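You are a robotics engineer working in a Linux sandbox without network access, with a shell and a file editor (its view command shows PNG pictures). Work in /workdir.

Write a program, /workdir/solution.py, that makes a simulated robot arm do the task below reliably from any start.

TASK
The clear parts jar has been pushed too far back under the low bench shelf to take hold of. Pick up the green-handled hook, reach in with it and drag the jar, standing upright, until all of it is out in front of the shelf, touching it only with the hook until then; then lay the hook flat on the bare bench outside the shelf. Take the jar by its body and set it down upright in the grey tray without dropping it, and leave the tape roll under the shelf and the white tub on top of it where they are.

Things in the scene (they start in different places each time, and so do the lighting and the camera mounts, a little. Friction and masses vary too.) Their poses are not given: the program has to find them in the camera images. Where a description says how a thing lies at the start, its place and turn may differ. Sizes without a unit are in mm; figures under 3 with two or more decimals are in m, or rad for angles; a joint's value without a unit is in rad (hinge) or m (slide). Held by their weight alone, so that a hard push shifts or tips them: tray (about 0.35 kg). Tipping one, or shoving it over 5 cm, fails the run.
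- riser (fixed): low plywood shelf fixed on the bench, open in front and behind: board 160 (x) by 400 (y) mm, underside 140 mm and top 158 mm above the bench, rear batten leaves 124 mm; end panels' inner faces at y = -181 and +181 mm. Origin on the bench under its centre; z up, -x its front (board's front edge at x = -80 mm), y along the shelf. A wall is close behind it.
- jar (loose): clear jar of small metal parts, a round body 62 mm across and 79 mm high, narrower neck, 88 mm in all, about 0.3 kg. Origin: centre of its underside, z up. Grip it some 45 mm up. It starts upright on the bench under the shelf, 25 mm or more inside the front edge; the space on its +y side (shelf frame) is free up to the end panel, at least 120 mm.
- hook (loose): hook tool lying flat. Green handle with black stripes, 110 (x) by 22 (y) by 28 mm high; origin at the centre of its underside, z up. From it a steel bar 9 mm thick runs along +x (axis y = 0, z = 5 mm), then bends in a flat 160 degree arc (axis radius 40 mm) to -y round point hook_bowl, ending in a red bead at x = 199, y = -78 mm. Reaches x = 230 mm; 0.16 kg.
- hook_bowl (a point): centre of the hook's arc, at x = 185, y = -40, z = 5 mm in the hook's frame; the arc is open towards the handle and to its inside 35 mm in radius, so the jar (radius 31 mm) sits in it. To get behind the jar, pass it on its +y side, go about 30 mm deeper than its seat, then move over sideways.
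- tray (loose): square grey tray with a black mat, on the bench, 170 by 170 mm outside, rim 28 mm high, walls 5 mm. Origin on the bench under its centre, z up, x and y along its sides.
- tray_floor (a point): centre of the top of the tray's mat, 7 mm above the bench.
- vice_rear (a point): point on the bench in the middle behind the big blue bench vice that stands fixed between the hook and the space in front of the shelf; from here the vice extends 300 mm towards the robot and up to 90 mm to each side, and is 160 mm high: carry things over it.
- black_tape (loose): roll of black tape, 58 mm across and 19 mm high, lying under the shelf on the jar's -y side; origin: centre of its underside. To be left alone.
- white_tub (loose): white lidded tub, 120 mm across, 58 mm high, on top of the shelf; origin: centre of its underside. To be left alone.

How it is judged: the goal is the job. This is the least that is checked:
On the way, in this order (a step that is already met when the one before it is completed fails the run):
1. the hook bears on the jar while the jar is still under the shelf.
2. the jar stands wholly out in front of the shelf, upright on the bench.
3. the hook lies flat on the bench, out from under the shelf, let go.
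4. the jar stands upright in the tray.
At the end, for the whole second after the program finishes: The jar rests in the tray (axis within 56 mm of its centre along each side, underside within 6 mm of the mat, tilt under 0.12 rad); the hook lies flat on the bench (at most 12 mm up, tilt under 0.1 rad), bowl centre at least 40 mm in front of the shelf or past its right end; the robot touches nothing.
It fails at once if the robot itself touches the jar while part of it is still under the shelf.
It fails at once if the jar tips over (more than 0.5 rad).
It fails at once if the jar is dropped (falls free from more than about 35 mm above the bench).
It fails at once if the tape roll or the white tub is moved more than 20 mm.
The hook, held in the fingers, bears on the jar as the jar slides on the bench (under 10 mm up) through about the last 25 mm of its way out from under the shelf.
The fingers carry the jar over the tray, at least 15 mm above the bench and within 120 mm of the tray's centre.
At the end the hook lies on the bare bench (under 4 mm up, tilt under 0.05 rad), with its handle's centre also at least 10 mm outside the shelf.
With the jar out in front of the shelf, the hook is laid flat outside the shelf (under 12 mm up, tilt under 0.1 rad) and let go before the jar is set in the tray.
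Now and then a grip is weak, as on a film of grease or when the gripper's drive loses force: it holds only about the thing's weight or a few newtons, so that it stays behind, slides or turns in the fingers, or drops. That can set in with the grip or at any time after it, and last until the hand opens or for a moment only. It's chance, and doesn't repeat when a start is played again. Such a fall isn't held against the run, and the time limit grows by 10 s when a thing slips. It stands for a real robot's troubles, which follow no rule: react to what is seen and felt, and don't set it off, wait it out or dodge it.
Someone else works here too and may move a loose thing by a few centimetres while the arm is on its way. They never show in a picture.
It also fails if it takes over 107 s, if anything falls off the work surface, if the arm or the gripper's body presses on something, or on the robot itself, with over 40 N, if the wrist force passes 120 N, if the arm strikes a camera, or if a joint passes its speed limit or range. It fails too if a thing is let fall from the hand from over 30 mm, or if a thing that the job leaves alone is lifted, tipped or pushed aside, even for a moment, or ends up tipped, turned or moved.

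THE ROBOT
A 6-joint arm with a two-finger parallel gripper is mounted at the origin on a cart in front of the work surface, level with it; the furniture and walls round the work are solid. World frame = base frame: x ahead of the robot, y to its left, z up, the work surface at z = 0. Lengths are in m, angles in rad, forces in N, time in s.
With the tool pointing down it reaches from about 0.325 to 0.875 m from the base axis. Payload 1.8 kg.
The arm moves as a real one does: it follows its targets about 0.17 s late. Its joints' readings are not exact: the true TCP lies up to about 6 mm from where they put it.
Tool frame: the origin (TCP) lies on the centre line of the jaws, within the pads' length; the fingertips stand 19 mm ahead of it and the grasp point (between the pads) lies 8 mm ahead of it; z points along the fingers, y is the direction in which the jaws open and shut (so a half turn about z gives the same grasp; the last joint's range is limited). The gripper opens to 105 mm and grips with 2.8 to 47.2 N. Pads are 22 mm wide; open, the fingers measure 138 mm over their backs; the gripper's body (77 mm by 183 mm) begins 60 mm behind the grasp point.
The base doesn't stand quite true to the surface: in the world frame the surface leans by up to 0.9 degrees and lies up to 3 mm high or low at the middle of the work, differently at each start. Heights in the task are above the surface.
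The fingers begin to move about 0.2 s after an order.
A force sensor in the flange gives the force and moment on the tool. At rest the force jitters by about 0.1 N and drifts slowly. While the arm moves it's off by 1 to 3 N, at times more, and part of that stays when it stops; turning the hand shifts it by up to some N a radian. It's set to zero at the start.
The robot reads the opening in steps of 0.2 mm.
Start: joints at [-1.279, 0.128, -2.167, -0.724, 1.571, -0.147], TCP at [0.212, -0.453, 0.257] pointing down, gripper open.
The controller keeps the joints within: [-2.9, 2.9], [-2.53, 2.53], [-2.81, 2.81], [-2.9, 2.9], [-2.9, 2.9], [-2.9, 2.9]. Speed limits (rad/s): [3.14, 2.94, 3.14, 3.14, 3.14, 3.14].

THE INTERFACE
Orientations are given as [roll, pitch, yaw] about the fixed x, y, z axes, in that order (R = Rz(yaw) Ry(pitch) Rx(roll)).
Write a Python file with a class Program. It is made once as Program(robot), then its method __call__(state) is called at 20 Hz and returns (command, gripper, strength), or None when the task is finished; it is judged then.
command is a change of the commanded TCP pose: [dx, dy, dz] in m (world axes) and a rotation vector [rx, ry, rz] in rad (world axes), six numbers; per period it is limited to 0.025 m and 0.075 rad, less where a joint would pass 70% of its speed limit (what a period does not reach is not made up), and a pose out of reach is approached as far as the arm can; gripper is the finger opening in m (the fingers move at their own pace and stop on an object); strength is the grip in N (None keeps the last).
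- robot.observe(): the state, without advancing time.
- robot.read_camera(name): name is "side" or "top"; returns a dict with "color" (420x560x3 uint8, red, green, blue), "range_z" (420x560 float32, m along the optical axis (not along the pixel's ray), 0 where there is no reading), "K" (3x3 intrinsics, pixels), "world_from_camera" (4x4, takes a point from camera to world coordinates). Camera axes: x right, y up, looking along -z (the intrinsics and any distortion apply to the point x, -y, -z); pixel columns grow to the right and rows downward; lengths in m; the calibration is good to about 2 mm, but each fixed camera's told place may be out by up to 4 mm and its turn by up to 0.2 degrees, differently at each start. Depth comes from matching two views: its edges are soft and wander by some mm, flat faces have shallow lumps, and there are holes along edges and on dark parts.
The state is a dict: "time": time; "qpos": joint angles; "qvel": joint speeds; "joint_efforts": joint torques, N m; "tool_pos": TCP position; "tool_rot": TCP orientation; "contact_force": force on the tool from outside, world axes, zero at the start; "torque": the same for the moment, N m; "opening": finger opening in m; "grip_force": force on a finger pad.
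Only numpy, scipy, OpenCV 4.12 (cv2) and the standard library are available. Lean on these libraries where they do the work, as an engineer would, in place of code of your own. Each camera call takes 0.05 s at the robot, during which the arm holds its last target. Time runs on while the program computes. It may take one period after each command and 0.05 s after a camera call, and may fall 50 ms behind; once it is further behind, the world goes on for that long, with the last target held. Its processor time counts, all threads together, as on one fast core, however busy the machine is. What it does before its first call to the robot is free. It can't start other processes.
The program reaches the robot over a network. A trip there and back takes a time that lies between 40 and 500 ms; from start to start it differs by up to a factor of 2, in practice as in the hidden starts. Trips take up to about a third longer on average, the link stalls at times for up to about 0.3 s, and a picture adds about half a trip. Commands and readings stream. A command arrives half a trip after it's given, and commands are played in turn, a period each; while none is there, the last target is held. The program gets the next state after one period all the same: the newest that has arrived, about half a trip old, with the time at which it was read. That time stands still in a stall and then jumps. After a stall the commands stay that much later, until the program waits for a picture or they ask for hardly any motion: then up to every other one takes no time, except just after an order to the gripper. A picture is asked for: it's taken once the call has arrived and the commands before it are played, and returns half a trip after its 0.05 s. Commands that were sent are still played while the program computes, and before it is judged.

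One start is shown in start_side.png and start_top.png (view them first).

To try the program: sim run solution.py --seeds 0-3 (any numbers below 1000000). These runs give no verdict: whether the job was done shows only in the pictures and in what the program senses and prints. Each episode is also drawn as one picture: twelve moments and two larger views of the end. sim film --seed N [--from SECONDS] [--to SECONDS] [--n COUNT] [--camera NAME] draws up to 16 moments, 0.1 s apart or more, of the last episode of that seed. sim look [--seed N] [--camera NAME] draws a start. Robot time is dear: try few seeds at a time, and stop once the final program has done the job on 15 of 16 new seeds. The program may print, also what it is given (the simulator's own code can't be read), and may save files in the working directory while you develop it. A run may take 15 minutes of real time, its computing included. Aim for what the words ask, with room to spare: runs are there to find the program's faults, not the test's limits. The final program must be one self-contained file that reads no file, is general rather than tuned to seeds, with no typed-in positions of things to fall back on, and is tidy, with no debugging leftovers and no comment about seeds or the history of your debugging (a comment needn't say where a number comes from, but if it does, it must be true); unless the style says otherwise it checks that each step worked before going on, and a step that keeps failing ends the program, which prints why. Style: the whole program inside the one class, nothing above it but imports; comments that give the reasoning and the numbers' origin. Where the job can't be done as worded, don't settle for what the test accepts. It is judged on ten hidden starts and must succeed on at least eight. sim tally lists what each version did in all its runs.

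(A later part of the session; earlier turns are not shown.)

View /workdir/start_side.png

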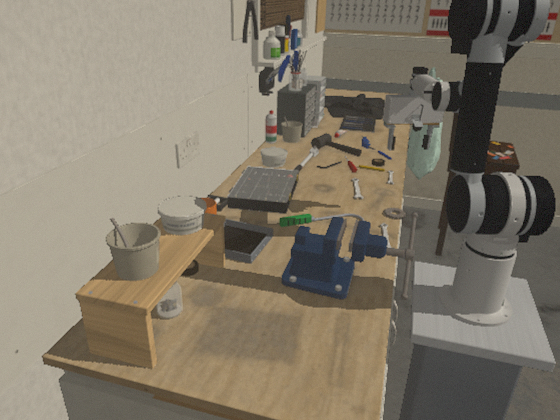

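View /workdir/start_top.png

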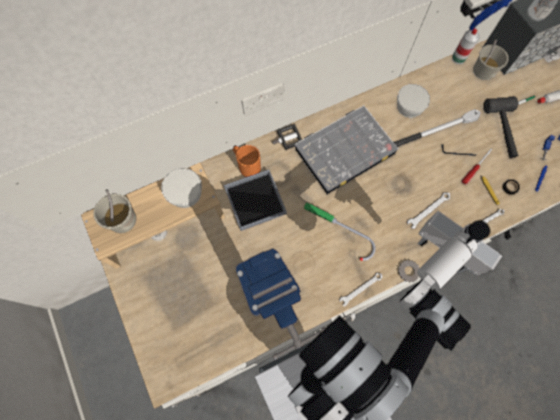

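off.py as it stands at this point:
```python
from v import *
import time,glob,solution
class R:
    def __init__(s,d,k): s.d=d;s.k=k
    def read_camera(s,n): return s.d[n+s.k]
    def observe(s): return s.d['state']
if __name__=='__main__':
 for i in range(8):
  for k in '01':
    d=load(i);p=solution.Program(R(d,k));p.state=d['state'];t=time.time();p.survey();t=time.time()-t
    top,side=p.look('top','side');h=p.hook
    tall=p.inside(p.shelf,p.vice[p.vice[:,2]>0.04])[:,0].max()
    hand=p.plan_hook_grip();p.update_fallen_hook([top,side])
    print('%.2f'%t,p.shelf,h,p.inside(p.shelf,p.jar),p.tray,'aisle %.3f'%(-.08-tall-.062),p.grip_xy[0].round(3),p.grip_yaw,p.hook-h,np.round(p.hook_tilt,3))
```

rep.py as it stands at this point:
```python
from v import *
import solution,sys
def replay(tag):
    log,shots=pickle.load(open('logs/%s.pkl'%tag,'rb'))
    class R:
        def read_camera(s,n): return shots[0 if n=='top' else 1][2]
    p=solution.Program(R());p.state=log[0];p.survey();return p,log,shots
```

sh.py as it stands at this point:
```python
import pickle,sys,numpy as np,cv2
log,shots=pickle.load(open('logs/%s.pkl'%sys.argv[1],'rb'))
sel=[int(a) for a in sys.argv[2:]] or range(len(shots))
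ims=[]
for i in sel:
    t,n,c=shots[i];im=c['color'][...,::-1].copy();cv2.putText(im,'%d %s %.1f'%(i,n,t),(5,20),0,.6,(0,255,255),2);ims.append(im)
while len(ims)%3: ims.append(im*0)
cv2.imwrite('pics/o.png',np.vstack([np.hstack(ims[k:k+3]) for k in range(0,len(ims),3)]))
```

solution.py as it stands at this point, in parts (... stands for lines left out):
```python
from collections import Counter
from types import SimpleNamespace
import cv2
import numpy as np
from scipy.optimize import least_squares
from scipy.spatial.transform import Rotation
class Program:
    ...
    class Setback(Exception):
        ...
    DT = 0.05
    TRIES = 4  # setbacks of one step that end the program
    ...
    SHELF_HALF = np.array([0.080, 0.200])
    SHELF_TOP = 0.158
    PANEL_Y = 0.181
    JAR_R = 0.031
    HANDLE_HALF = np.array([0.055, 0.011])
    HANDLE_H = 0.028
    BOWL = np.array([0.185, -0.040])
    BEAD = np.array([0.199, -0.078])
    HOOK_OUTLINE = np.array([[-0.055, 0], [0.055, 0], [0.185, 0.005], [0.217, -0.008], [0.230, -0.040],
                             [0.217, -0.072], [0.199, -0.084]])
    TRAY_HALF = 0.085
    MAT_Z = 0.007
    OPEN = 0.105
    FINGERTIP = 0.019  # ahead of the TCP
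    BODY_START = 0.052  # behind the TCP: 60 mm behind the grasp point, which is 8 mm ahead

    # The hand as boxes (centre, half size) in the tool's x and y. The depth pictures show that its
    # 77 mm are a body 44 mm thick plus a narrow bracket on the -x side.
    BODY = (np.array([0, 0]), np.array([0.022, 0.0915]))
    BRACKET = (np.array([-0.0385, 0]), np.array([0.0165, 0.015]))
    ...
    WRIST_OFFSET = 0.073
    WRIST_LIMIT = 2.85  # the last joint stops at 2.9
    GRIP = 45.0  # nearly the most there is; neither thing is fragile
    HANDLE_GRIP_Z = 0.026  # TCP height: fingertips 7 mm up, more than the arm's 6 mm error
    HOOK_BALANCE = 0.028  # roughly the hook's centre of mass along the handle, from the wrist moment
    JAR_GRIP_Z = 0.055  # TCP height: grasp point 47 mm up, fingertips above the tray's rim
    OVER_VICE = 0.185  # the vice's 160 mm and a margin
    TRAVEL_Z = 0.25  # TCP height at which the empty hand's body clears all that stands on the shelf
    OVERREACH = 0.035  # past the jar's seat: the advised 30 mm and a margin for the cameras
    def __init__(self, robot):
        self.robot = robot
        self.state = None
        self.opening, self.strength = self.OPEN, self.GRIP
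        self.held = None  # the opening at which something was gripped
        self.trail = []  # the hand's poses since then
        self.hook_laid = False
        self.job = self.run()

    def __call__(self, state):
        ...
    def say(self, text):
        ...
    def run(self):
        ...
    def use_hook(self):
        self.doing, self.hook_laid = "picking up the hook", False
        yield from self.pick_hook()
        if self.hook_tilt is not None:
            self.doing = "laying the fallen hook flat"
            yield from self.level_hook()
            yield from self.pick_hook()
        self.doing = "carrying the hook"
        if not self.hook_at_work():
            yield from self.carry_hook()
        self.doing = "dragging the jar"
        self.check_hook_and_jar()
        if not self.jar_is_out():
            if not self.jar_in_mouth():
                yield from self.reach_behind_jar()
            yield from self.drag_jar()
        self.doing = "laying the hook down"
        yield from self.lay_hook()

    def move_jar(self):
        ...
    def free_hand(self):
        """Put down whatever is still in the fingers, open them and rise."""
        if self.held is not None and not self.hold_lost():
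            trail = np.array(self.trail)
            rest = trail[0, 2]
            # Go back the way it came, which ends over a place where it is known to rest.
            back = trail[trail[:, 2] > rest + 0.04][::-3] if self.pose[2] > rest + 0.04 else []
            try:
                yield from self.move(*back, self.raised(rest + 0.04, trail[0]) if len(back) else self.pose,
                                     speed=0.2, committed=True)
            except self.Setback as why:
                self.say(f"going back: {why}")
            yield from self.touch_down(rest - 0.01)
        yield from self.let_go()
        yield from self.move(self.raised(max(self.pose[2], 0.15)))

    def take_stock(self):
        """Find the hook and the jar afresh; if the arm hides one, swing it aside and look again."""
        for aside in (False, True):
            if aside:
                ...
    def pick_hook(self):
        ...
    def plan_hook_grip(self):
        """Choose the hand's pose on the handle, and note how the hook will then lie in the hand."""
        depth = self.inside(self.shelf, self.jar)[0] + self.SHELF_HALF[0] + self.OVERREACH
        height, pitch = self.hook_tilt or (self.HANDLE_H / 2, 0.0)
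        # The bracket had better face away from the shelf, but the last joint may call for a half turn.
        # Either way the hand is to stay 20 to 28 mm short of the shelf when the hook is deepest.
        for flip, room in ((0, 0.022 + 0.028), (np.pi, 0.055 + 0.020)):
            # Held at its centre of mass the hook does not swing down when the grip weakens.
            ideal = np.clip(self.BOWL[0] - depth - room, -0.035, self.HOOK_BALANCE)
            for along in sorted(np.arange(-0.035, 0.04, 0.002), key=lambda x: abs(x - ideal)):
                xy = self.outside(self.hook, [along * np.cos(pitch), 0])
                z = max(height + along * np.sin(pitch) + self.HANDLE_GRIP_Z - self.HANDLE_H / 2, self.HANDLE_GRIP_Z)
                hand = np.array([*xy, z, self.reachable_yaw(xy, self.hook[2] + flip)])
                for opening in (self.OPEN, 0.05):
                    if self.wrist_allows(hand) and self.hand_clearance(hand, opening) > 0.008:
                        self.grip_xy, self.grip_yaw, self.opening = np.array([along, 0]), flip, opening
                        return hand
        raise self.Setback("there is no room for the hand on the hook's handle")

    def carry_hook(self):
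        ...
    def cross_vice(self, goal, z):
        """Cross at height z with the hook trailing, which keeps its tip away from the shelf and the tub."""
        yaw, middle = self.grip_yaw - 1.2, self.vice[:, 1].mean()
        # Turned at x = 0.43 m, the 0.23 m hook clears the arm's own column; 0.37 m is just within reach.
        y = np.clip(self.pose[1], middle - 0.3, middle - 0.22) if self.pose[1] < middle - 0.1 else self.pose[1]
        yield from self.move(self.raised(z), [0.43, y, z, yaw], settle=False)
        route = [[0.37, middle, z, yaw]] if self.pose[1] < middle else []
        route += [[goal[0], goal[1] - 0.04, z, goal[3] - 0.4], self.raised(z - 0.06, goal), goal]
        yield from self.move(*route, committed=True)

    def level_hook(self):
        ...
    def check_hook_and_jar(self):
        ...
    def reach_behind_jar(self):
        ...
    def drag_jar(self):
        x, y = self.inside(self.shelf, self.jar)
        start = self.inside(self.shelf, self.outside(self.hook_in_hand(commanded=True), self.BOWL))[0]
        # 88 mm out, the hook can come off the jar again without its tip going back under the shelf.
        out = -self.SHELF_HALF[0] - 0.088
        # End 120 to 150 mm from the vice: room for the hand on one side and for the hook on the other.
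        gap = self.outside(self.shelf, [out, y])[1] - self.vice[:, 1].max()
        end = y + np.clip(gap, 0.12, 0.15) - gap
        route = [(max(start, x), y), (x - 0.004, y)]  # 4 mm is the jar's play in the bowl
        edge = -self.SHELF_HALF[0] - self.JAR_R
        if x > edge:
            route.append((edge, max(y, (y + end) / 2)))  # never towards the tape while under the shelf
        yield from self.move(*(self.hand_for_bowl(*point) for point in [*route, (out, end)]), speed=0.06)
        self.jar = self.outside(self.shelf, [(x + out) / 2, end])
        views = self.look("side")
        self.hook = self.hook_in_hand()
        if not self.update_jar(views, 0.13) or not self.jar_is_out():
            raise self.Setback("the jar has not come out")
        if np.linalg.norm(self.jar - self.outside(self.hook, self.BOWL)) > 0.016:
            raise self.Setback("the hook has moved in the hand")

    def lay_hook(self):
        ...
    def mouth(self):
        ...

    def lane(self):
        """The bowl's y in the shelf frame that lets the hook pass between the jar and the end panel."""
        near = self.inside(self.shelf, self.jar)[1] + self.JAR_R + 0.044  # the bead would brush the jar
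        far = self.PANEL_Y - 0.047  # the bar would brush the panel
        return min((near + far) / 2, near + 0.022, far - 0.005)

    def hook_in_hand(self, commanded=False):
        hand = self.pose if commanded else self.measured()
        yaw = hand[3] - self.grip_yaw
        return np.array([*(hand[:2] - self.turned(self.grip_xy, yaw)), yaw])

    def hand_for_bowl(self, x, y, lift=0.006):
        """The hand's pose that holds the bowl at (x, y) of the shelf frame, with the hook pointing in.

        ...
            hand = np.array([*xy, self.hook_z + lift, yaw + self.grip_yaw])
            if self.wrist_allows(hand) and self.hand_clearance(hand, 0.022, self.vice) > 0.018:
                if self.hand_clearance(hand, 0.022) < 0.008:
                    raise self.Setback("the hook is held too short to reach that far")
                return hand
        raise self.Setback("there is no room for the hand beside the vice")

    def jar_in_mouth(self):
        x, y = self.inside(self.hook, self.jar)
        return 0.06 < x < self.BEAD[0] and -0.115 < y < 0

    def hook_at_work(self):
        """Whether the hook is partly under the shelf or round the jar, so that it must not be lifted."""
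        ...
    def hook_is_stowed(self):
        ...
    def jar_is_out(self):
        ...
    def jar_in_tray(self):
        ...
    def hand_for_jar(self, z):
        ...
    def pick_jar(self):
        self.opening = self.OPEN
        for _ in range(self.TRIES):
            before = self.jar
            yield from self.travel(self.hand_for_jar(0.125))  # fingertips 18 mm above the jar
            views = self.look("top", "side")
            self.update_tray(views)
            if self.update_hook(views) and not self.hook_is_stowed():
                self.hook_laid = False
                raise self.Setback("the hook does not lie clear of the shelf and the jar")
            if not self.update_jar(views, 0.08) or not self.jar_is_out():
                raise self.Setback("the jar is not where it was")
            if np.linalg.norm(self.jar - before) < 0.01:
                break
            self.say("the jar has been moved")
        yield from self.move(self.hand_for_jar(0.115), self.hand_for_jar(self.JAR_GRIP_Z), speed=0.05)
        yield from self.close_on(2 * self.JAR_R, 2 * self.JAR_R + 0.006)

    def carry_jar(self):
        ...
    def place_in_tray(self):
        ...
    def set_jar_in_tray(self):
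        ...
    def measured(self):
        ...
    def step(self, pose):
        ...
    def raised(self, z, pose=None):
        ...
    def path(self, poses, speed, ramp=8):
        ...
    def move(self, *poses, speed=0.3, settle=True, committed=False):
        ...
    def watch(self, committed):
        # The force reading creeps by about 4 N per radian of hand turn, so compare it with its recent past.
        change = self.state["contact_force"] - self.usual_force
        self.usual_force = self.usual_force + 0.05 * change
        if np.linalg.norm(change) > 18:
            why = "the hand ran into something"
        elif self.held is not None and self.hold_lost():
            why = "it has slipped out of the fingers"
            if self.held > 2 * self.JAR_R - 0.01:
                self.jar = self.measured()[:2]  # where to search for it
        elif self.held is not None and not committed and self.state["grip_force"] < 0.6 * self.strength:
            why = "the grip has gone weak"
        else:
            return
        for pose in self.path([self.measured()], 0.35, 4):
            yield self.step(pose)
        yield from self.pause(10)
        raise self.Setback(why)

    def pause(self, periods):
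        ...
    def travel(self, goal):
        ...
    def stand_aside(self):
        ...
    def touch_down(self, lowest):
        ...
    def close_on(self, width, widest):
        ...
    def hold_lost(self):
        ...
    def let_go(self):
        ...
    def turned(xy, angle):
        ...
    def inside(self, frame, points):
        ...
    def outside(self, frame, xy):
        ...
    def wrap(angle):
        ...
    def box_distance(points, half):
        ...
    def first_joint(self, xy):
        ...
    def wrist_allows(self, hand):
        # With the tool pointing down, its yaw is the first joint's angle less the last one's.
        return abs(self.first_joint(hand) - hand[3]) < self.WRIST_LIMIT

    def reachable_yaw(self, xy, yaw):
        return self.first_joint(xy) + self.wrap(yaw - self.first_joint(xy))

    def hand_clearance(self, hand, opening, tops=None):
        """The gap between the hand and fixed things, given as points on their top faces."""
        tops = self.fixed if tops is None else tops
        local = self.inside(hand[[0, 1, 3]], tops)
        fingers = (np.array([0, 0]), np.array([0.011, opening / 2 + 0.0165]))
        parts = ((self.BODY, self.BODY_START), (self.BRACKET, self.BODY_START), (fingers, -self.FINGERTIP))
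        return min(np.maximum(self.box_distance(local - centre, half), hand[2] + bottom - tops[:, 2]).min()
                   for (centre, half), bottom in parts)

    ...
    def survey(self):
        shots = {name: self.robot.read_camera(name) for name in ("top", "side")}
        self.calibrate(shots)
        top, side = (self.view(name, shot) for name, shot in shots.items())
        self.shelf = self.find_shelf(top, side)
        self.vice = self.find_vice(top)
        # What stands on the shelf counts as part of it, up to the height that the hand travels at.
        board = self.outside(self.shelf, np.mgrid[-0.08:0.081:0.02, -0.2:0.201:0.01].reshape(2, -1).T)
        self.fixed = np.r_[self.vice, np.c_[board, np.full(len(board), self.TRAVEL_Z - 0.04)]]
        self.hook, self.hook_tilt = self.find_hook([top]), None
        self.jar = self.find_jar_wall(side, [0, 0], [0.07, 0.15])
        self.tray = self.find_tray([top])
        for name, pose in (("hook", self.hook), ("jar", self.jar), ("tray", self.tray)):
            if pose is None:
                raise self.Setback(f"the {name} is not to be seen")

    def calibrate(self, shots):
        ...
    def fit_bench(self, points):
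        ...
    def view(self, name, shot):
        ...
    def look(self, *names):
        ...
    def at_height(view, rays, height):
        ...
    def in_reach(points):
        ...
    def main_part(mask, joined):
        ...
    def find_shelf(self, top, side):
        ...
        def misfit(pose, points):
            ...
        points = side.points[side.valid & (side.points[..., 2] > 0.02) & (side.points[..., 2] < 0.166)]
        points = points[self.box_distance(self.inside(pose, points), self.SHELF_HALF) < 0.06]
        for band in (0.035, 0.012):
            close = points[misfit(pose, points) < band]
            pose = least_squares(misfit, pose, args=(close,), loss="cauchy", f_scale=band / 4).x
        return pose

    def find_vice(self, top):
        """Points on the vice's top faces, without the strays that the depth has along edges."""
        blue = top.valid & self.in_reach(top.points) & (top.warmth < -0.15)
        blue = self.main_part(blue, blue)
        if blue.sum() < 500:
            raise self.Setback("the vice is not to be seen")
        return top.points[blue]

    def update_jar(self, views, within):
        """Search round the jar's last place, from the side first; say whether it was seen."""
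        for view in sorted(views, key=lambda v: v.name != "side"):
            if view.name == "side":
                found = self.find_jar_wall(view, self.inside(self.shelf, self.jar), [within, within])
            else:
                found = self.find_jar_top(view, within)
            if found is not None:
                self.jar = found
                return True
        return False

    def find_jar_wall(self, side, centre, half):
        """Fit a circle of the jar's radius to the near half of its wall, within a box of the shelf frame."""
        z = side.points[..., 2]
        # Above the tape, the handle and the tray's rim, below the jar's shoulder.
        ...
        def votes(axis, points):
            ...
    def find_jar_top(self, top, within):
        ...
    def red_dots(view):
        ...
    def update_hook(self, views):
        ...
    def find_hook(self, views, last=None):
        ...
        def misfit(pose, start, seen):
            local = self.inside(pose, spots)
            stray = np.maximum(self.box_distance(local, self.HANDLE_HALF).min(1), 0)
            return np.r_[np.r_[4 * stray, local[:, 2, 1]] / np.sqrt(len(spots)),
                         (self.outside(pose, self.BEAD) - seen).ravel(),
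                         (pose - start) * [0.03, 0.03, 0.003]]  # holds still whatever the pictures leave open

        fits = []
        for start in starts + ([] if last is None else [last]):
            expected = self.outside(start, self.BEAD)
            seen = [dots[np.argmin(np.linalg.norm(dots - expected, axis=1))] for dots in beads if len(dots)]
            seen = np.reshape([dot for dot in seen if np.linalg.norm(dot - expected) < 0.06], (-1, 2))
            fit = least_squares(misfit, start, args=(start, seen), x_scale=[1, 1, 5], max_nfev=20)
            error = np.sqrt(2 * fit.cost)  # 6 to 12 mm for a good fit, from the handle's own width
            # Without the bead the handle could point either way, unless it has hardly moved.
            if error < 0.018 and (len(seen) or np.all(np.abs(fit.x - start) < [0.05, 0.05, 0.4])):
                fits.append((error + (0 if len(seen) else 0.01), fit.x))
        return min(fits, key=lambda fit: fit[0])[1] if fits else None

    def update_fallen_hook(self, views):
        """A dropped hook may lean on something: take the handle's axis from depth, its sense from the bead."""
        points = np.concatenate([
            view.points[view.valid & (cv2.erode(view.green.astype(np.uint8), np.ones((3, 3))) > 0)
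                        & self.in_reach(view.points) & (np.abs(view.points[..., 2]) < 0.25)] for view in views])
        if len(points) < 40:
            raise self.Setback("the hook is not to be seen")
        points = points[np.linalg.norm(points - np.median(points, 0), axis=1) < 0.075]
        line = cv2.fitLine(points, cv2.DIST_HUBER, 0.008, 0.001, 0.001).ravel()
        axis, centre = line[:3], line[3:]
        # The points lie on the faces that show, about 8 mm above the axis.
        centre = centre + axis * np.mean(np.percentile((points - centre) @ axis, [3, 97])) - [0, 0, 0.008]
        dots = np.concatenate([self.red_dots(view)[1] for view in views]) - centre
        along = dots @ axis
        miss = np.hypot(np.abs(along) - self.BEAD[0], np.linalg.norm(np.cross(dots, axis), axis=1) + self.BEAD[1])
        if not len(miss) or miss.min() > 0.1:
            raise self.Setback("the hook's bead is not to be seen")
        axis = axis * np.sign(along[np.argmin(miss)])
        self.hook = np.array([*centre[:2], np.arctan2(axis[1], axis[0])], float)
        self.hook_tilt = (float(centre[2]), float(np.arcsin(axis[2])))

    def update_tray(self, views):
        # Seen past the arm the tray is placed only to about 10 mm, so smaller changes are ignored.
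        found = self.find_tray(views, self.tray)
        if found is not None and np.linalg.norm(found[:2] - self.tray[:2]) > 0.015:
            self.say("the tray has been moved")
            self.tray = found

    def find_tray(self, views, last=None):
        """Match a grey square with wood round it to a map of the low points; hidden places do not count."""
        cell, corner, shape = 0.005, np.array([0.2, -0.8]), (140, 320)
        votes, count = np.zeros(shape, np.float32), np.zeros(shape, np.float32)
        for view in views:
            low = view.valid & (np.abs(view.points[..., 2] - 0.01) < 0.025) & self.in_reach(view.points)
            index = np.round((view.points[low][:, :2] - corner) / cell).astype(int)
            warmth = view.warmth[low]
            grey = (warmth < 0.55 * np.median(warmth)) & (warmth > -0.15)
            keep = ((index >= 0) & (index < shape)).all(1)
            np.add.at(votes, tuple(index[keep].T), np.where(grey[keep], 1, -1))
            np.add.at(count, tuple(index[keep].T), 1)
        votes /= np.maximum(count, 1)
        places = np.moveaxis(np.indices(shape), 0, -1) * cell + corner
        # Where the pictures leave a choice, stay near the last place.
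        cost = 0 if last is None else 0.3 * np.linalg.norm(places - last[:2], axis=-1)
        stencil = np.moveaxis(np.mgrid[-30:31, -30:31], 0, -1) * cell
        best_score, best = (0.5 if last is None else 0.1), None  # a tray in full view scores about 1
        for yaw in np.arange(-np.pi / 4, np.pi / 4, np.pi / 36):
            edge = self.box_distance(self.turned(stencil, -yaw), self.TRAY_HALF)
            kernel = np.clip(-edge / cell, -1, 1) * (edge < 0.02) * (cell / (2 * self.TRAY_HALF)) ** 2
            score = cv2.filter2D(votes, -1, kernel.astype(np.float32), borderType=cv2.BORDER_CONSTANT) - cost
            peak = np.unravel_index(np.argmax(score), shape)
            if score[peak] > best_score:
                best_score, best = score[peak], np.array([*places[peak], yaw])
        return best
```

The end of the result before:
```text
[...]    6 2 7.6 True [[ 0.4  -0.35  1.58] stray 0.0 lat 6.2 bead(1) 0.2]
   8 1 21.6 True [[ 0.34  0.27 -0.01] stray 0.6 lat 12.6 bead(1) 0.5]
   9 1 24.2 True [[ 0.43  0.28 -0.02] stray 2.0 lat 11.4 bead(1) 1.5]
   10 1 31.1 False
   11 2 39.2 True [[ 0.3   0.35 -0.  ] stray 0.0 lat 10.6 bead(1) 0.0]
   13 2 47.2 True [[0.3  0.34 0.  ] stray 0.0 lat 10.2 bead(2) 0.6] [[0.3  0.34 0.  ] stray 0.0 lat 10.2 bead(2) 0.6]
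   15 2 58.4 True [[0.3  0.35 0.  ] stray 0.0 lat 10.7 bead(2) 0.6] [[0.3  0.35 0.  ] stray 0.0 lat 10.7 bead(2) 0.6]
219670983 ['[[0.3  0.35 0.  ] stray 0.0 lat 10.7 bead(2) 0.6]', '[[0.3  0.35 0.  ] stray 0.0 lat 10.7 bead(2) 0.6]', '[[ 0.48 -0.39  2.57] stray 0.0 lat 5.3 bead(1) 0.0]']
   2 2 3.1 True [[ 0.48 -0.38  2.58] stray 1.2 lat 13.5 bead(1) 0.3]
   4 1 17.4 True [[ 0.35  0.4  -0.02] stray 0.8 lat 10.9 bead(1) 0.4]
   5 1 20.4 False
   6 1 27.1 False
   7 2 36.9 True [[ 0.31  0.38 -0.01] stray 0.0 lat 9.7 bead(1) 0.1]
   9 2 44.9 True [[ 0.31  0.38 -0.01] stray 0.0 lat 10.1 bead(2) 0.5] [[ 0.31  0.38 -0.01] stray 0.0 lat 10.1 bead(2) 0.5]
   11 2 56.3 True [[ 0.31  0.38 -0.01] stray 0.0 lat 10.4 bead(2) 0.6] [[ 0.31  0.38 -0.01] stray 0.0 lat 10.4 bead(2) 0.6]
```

```bash
cd /workdir; python3 - <<'E'
s=open('solution.py').read()
def rep(a,b):
    global s
    assert s.count(a)==1,(s.count(a),a)
    s=s.replace(a,b)
def between(a,b,new):
    global s
    i=s.index(a);j=s.index(b,i);s=s[:i]+new+s[j:]

# remember where the load is whenever a step fails
rep('''        self.held = None  # the opening at which something was gripped
''','''        self.held = None  # the opening at which something was gripped
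''')
rep('''        self.hook_laid = False
        self.job''','''        self.hook_laid = False
        self.camera_error = np.zeros(2)  # where the side camera sees a place, less where the arm has it
        self.job''')
rep('''            if self.held > 2 * self.JAR_R - 0.01:
                self.jar = self.measured()[:2]  # where to search for it
''','')
rep('''            yield from self.touch_down(rest - 0.01)
        yield from self.let_go()
''','''            yield from self.touch_down(rest - 0.01)
        # Note where to start searching for it.
        if self.held is not None and self.held > self.JAR_R + self.HANDLE_HALF[1]:
            self.jar = self.measured()[:2]
        elif self.held is not None:
            self.hook = self.hook_in_hand()
        yield from self.let_go()
''')
between('''        self.doing = "carrying the hook"''','''        if not self.jar_is_out():
            if not self.jar_in_mouth''','''        if self.hook_at_work():
            # The bead is hidden there, so the camera's error stands as measured before.
            self.grip_xy[1] = -self.turned(self.camera_error, -self.hook[2])[1]
        else:
            self.doing = "carrying the hook"
            yield from self.carry_hook()
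            self.check_hook_and_jar()
        self.doing = "dragging the jar"
''')
rep("self.hand_clearance(hand, opening) > 0.008:","self.hand_clearance(hand, opening) > 0.013:")
rep('''        yield from self.move(self.raised(z), [0.43, y, z, yaw], settle=False)
        route = [[0.37, middle, z, yaw]] if self.pose[1] < middle else []
        route += [[goal[0], goal[1] - 0.04, z, goal[3] - 0.4], self.raised(z - 0.06, goal), goal]
        yield from self.move(*route, committed=True)
''','''        # A hook that falls from high up may roll over, so turn it low if nothing is in its way.
        turned = np.array([0.43, y, self.hook_z + 0.07, yaw])
        if self.hook_tilt is not None or min(map(self.hook_clearance, np.linspace(self.raised(turned[2]), turned, 30))) < 0.012:
            turned[2] = z
        yield from self.move(self.raised(turned[2]), turned, settle=False)
        route = [self.raised(z)] + ([[0.37, middle, z, yaw]] if self.pose[1] < middle else [])
        route += [[goal[0], goal[1] - 0.04, z, goal[3] - 0.4], self.raised(z - 0.06, goal), goal]
        yield from self.move(*route, speed=0.36, committed=True)
''')
rep('''    def hook_in_hand(self, commanded=False):
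        hand = self.pose if commanded else self.measured()
''','''    def hook_in_hand(self, hand=None):
        hand = self.measured() if hand is None else hand
''')
rep("self.hook_in_hand(commanded=True)","self.hook_in_hand(self.pose)")
rep('''    def jar_in_mouth(self):''','''    def hook_clearance(self, hand):
        """The gap between the held hook, taken as a box, and the things on the bench."""
        low, high = self.HOOK_OUTLINE.min(0), self.HOOK_OUTLINE.max(0)
        tops = self.obstacles()
        beside = self.box_distance(self.inside(self.hook_in_hand(hand), tops) - (low + high) / 2, (high - low) / 2 + 0.01)
        return np.maximum(beside, hand[2] - self.hook_z - tops[:, 2]).min()

    def jar_in_mouth(self):''')
rep('''    def hand_clearance(self, hand, opening, tops=None):
        """The gap between the hand and fixed things, given as points on their top faces."""
        tops = self.fixed if tops is None else tops
''','''    def obstacles(self):
        """Points on the top faces of the things that stay put and of the tray."""
        tray = self.outside(self.tray, np.mgrid[-8:9, -8:9].reshape(2, -1).T * self.TRAY_HALF / 8)
        rim = tray[np.abs(self.inside(self.tray, tray)).max(1) > 0.08]
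        return np.r_[self.fixed, np.c_[rim, np.full(len(rim), self.TRAY_RIM)]]

    def hand_clearance(self, hand, opening, tops=None):
        """The gap between the hand and things given as points on their top faces."""
        tops = self.obstacles() if tops is None else tops
''')
rep("    MAT_Z = 0.007\n","    TRAY_RIM = 0.028\n    MAT_Z = 0.007\n")
rep("self.fixed = np.r_[self.vice, np.c_","self.fixed = np.r_[self.vice, self.find_clutter(top), np.c_")
between('''    def find_vice''','''    def update_jar''','''    def find_vice(self, top):
        """Points on the vice: its blue body and the steel jaws within that outline."""
        blue = top.valid & self.in_reach(top.points) & (top.warmth < -0.15)
        blue = self.main_part(blue, blue)
        if blue.sum() < 500:
            raise self.Setback("the vice is not to be seen")
        outline = cv2.convexHull(cv2.findNonZero(blue.astype(np.uint8)))
        within = cv2.fillConvexPoly(np.zeros(blue.shape, np.uint8), outline, 1) > 0
        return top.points[blue | (within & top.valid & (np.abs(top.points[..., 2] - 0.14) < 0.03))]

    def find_clutter(self, top):
        """Points on whatever else stands on the bench higher than the hook, without the strays along edges."""
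        z = top.points[..., 2]
        tall = top.valid & self.in_reach(top.points) & (z > 0.04) & (z < 0.18)
        smooth = cv2.morphologyEx(z, cv2.MORPH_GRADIENT, np.ones((3, 3))) < 0.025
        beside = self.box_distance(self.inside(self.shelf, top.points), self.SHELF_HALF) > 0.02
        return top.points[tall & smooth & beside][::3]

''')
between('''            fit = least_squares(misfit, start, args=(start, seen)''','''    def update_fallen_hook''','''            fit = least_squares(misfit, start, args=(start, seen), x_scale=[1, 1, 5], max_nfev=20)
            stray, _, bead = map(np.linalg.norm, np.split(fit.fun[:-3], [len(spots), 2 * len(spots)]))
            if len(seen):
                sound = bead < 0.02  # the two cameras may disagree by that much
            else:
                # Without the bead, trust the last sense only if the handle has not gone far
                # and no bead shows on the wrong side of it.
                mirrored = self.outside(fit.x, self.BEAD * [1, -1])
                sound = (np.all(np.abs(fit.x - start) < [0.1, 0.1, 0.4])
                         and not np.any(np.linalg.norm(np.concatenate(beads) - mirrored, axis=1) < 0.07))
            if sound and stray < 0.006:
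                fits.append((not len(seen), fit.cost, fit.x))
        return min(fits, key=lambda fit: fit[:2])[2] if fits else None

''')
rep('''        self.hook = np.array([*centre[:2], np.arctan2(axis[1], axis[0])], float)
''','''        # Right way up, the bead lies to the right of the axis.
        if np.cross(axis, [0, 0, 1]) @ dots[np.argmin(miss)] < 0.03 * np.hypot(*axis[:2]):
            raise self.Setback("the hook has rolled over, and this program cannot right it")
        self.hook = np.array([*centre[:2], np.arctan2(axis[1], axis[0])], float)
''')
between('''        # Seen past the arm the tray''','''    def find_tray''','''        # Seen past the arm the tray is placed only to about 15 mm, so smaller changes are ignored.
        found = self.find_tray(views, self.tray)
        if found is not None and np.linalg.norm(found[:2] - self.tray[:2]) > 0.018:
            self.say("the tray has been moved")
            self.tray = found

''')
open('solution.py','w').write(s)
E
python3 off.py | cut -c1-150; python3 - <<'E'
from rep import *
p,log,shots=replay('219819190');print(len(p.fixed),len(p.vice))
im=np.zeros((500,750,3),'u1')
for q in p.obstacles(): cv2.circle(im,(int((.8-q[1])/.002),int((1-q[0])/.002)),1,(255,int(q[2]*1200),0),-1)
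cv2.imwrite('pics/o.png',im)
for tag,i in (('219819190',8),('219819190',20),('219819284',8),('219819284',15)):
    p,log,shots=replay(tag);v=[p.view(n,c) for t,n,c in shots[i:i+2]]
    try: p.update_fallen_hook(v);print(p.hook,p.hook_tilt)
    except Exception as e: print(e)
E
```

View /workdir/pics/o.png

```text
0.33 [ 0.7052  0.1808 -0.0661] [ 0.3796 -0.3577 -0.8421] [0.0016 0.023 ] [ 0.64  -0.175  0.   ] aisle 0.070 0.019 0 [ 0.0006  0.0028 -0.0222] [0.014 0
0.32 [ 0.705   0.1812 -0.0707] [ 0.3797 -0.3577 -0.8422] [0.0025 0.023 ] [ 0.64  -0.175  0.   ] aisle 0.074 0.017 0 [ 0.0012  0.0025 -0.0349] [ 0.014 
0.30 [0.743  0.1848 0.0678] [ 0.3663 -0.3868  0.9041] [-0.0131 -0.0134] [ 0.685  -0.145   0.1745] aisle 0.141 0.027 0 [-0.0024  0.0015  0.0251] [0.013
0.31 [0.7426 0.1854 0.0689] [ 0.3661 -0.3863  0.9009] [-0.0133 -0.0133] [ 0.685  -0.145   0.1745] aisle 0.145 0.027 0 [-0.0016  0.002   0.0029] [0.013
0.33 [ 0.7101  0.2555 -0.0707] [ 0.3988 -0.2429 -0.9604] [-0.0058  0.0108] [ 0.62   -0.115   0.0873] aisle 0.070 0.025 0 [0.0005 0.     0.0207] [ 0.01
0.30 [ 0.7096  0.2559 -0.0733] [ 0.3987 -0.2429 -0.96  ] [-0.0041  0.0128] [ 0.62   -0.115   0.0873] aisle 0.071 0.025 0 [ 0.0002 -0.0001  0.0157] [ 0
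0.34 [0.6618 0.1537 0.0088] [ 0.4128 -0.373   1.5797] [-0.0223 -0.0119] [ 0.615 -0.19   0.   ] aisle 0.050 0.027 0 [-0.0025  0.0022  0.019 ] [0.015 0.
0.30 [0.6611 0.154  0.0026] [ 0.4128 -0.3728  1.5801] [-0.0176 -0.009 ] [ 0.615 -0.185  0.   ] aisle 0.049 0.027 0 [-0.0024  0.0025  0.0082] [0.016 0.
0.33 [ 0.7364  0.2184 -0.07  ] [ 0.5086 -0.258  -2.2101] [-0.0071 -0.0204] [ 0.645  -0.095  -0.1745] aisle 0.107 0.027 0 [ 0.0021  0.0055 -0.0048] [0.
0.31 [ 0.7358  0.2181 -0.0699] [ 0.5087 -0.2581 -2.2105] [-0.0048 -0.018 ] [ 0.645  -0.095  -0.1745] aisle 0.108 0.025 0 [ 0.0012  0.0046 -0.0291] [0.
0.31 [ 0.6668  0.2373 -0.0151] [ 0.4808 -0.3851  2.5681] [-0.0018  0.0327] [ 0.63   -0.13   -0.1745] aisle 0.050 -0.003 3.141592653589793 [-0.0009  0.
0.34 [ 0.6671  0.2374 -0.01  ] [ 0.4809 -0.385   2.569 ] [-0.0034  0.0332] [ 0.63   -0.13   -0.1745] aisle 0.057 -0.001 3.141592653589793 [ 0.0005  0.
0.39 [ 0.6918  0.203  -0.0295] [ 0.4892 -0.4927  2.1575] [-0.0198 -0.0201] [ 0.595  -0.18   -0.1745] aisle 0.067 0.015 3.141592653589793 [ 0.0009  0.0
0.37 [ 0.6916  0.2031 -0.0336] [ 0.4891 -0.4927  2.1572] [-0.0209 -0.0201] [ 0.595  -0.18   -0.1745] aisle 0.071 0.015 3.141592653589793 [0.0019 0.001
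0.30 [ 0.6928  0.2244 -0.0507] [ 0.5286 -0.4616  1.8949] [-0.0147  0.0192] [ 0.615  -0.1    -0.1745] aisle 0.067 0.027 0 [-0.001   0.0005 -0.0009] [0.
0.30 [ 0.6938  0.2246 -0.0462] [ 0.5285 -0.4616  1.8947] [-0.0161  0.0192] [ 0.615  -0.1    -0.1745] aisle 0.064 0.027 0 [-0.0023  0.0025  0.0019] [0.
6184 2752
the hook has rolled over, and this program cannot right it
the hook has rolled over, and this program cannot right it
the hook has rolled over, and this program cannot right it
the hook has rolled over, and this program cannot right it
```

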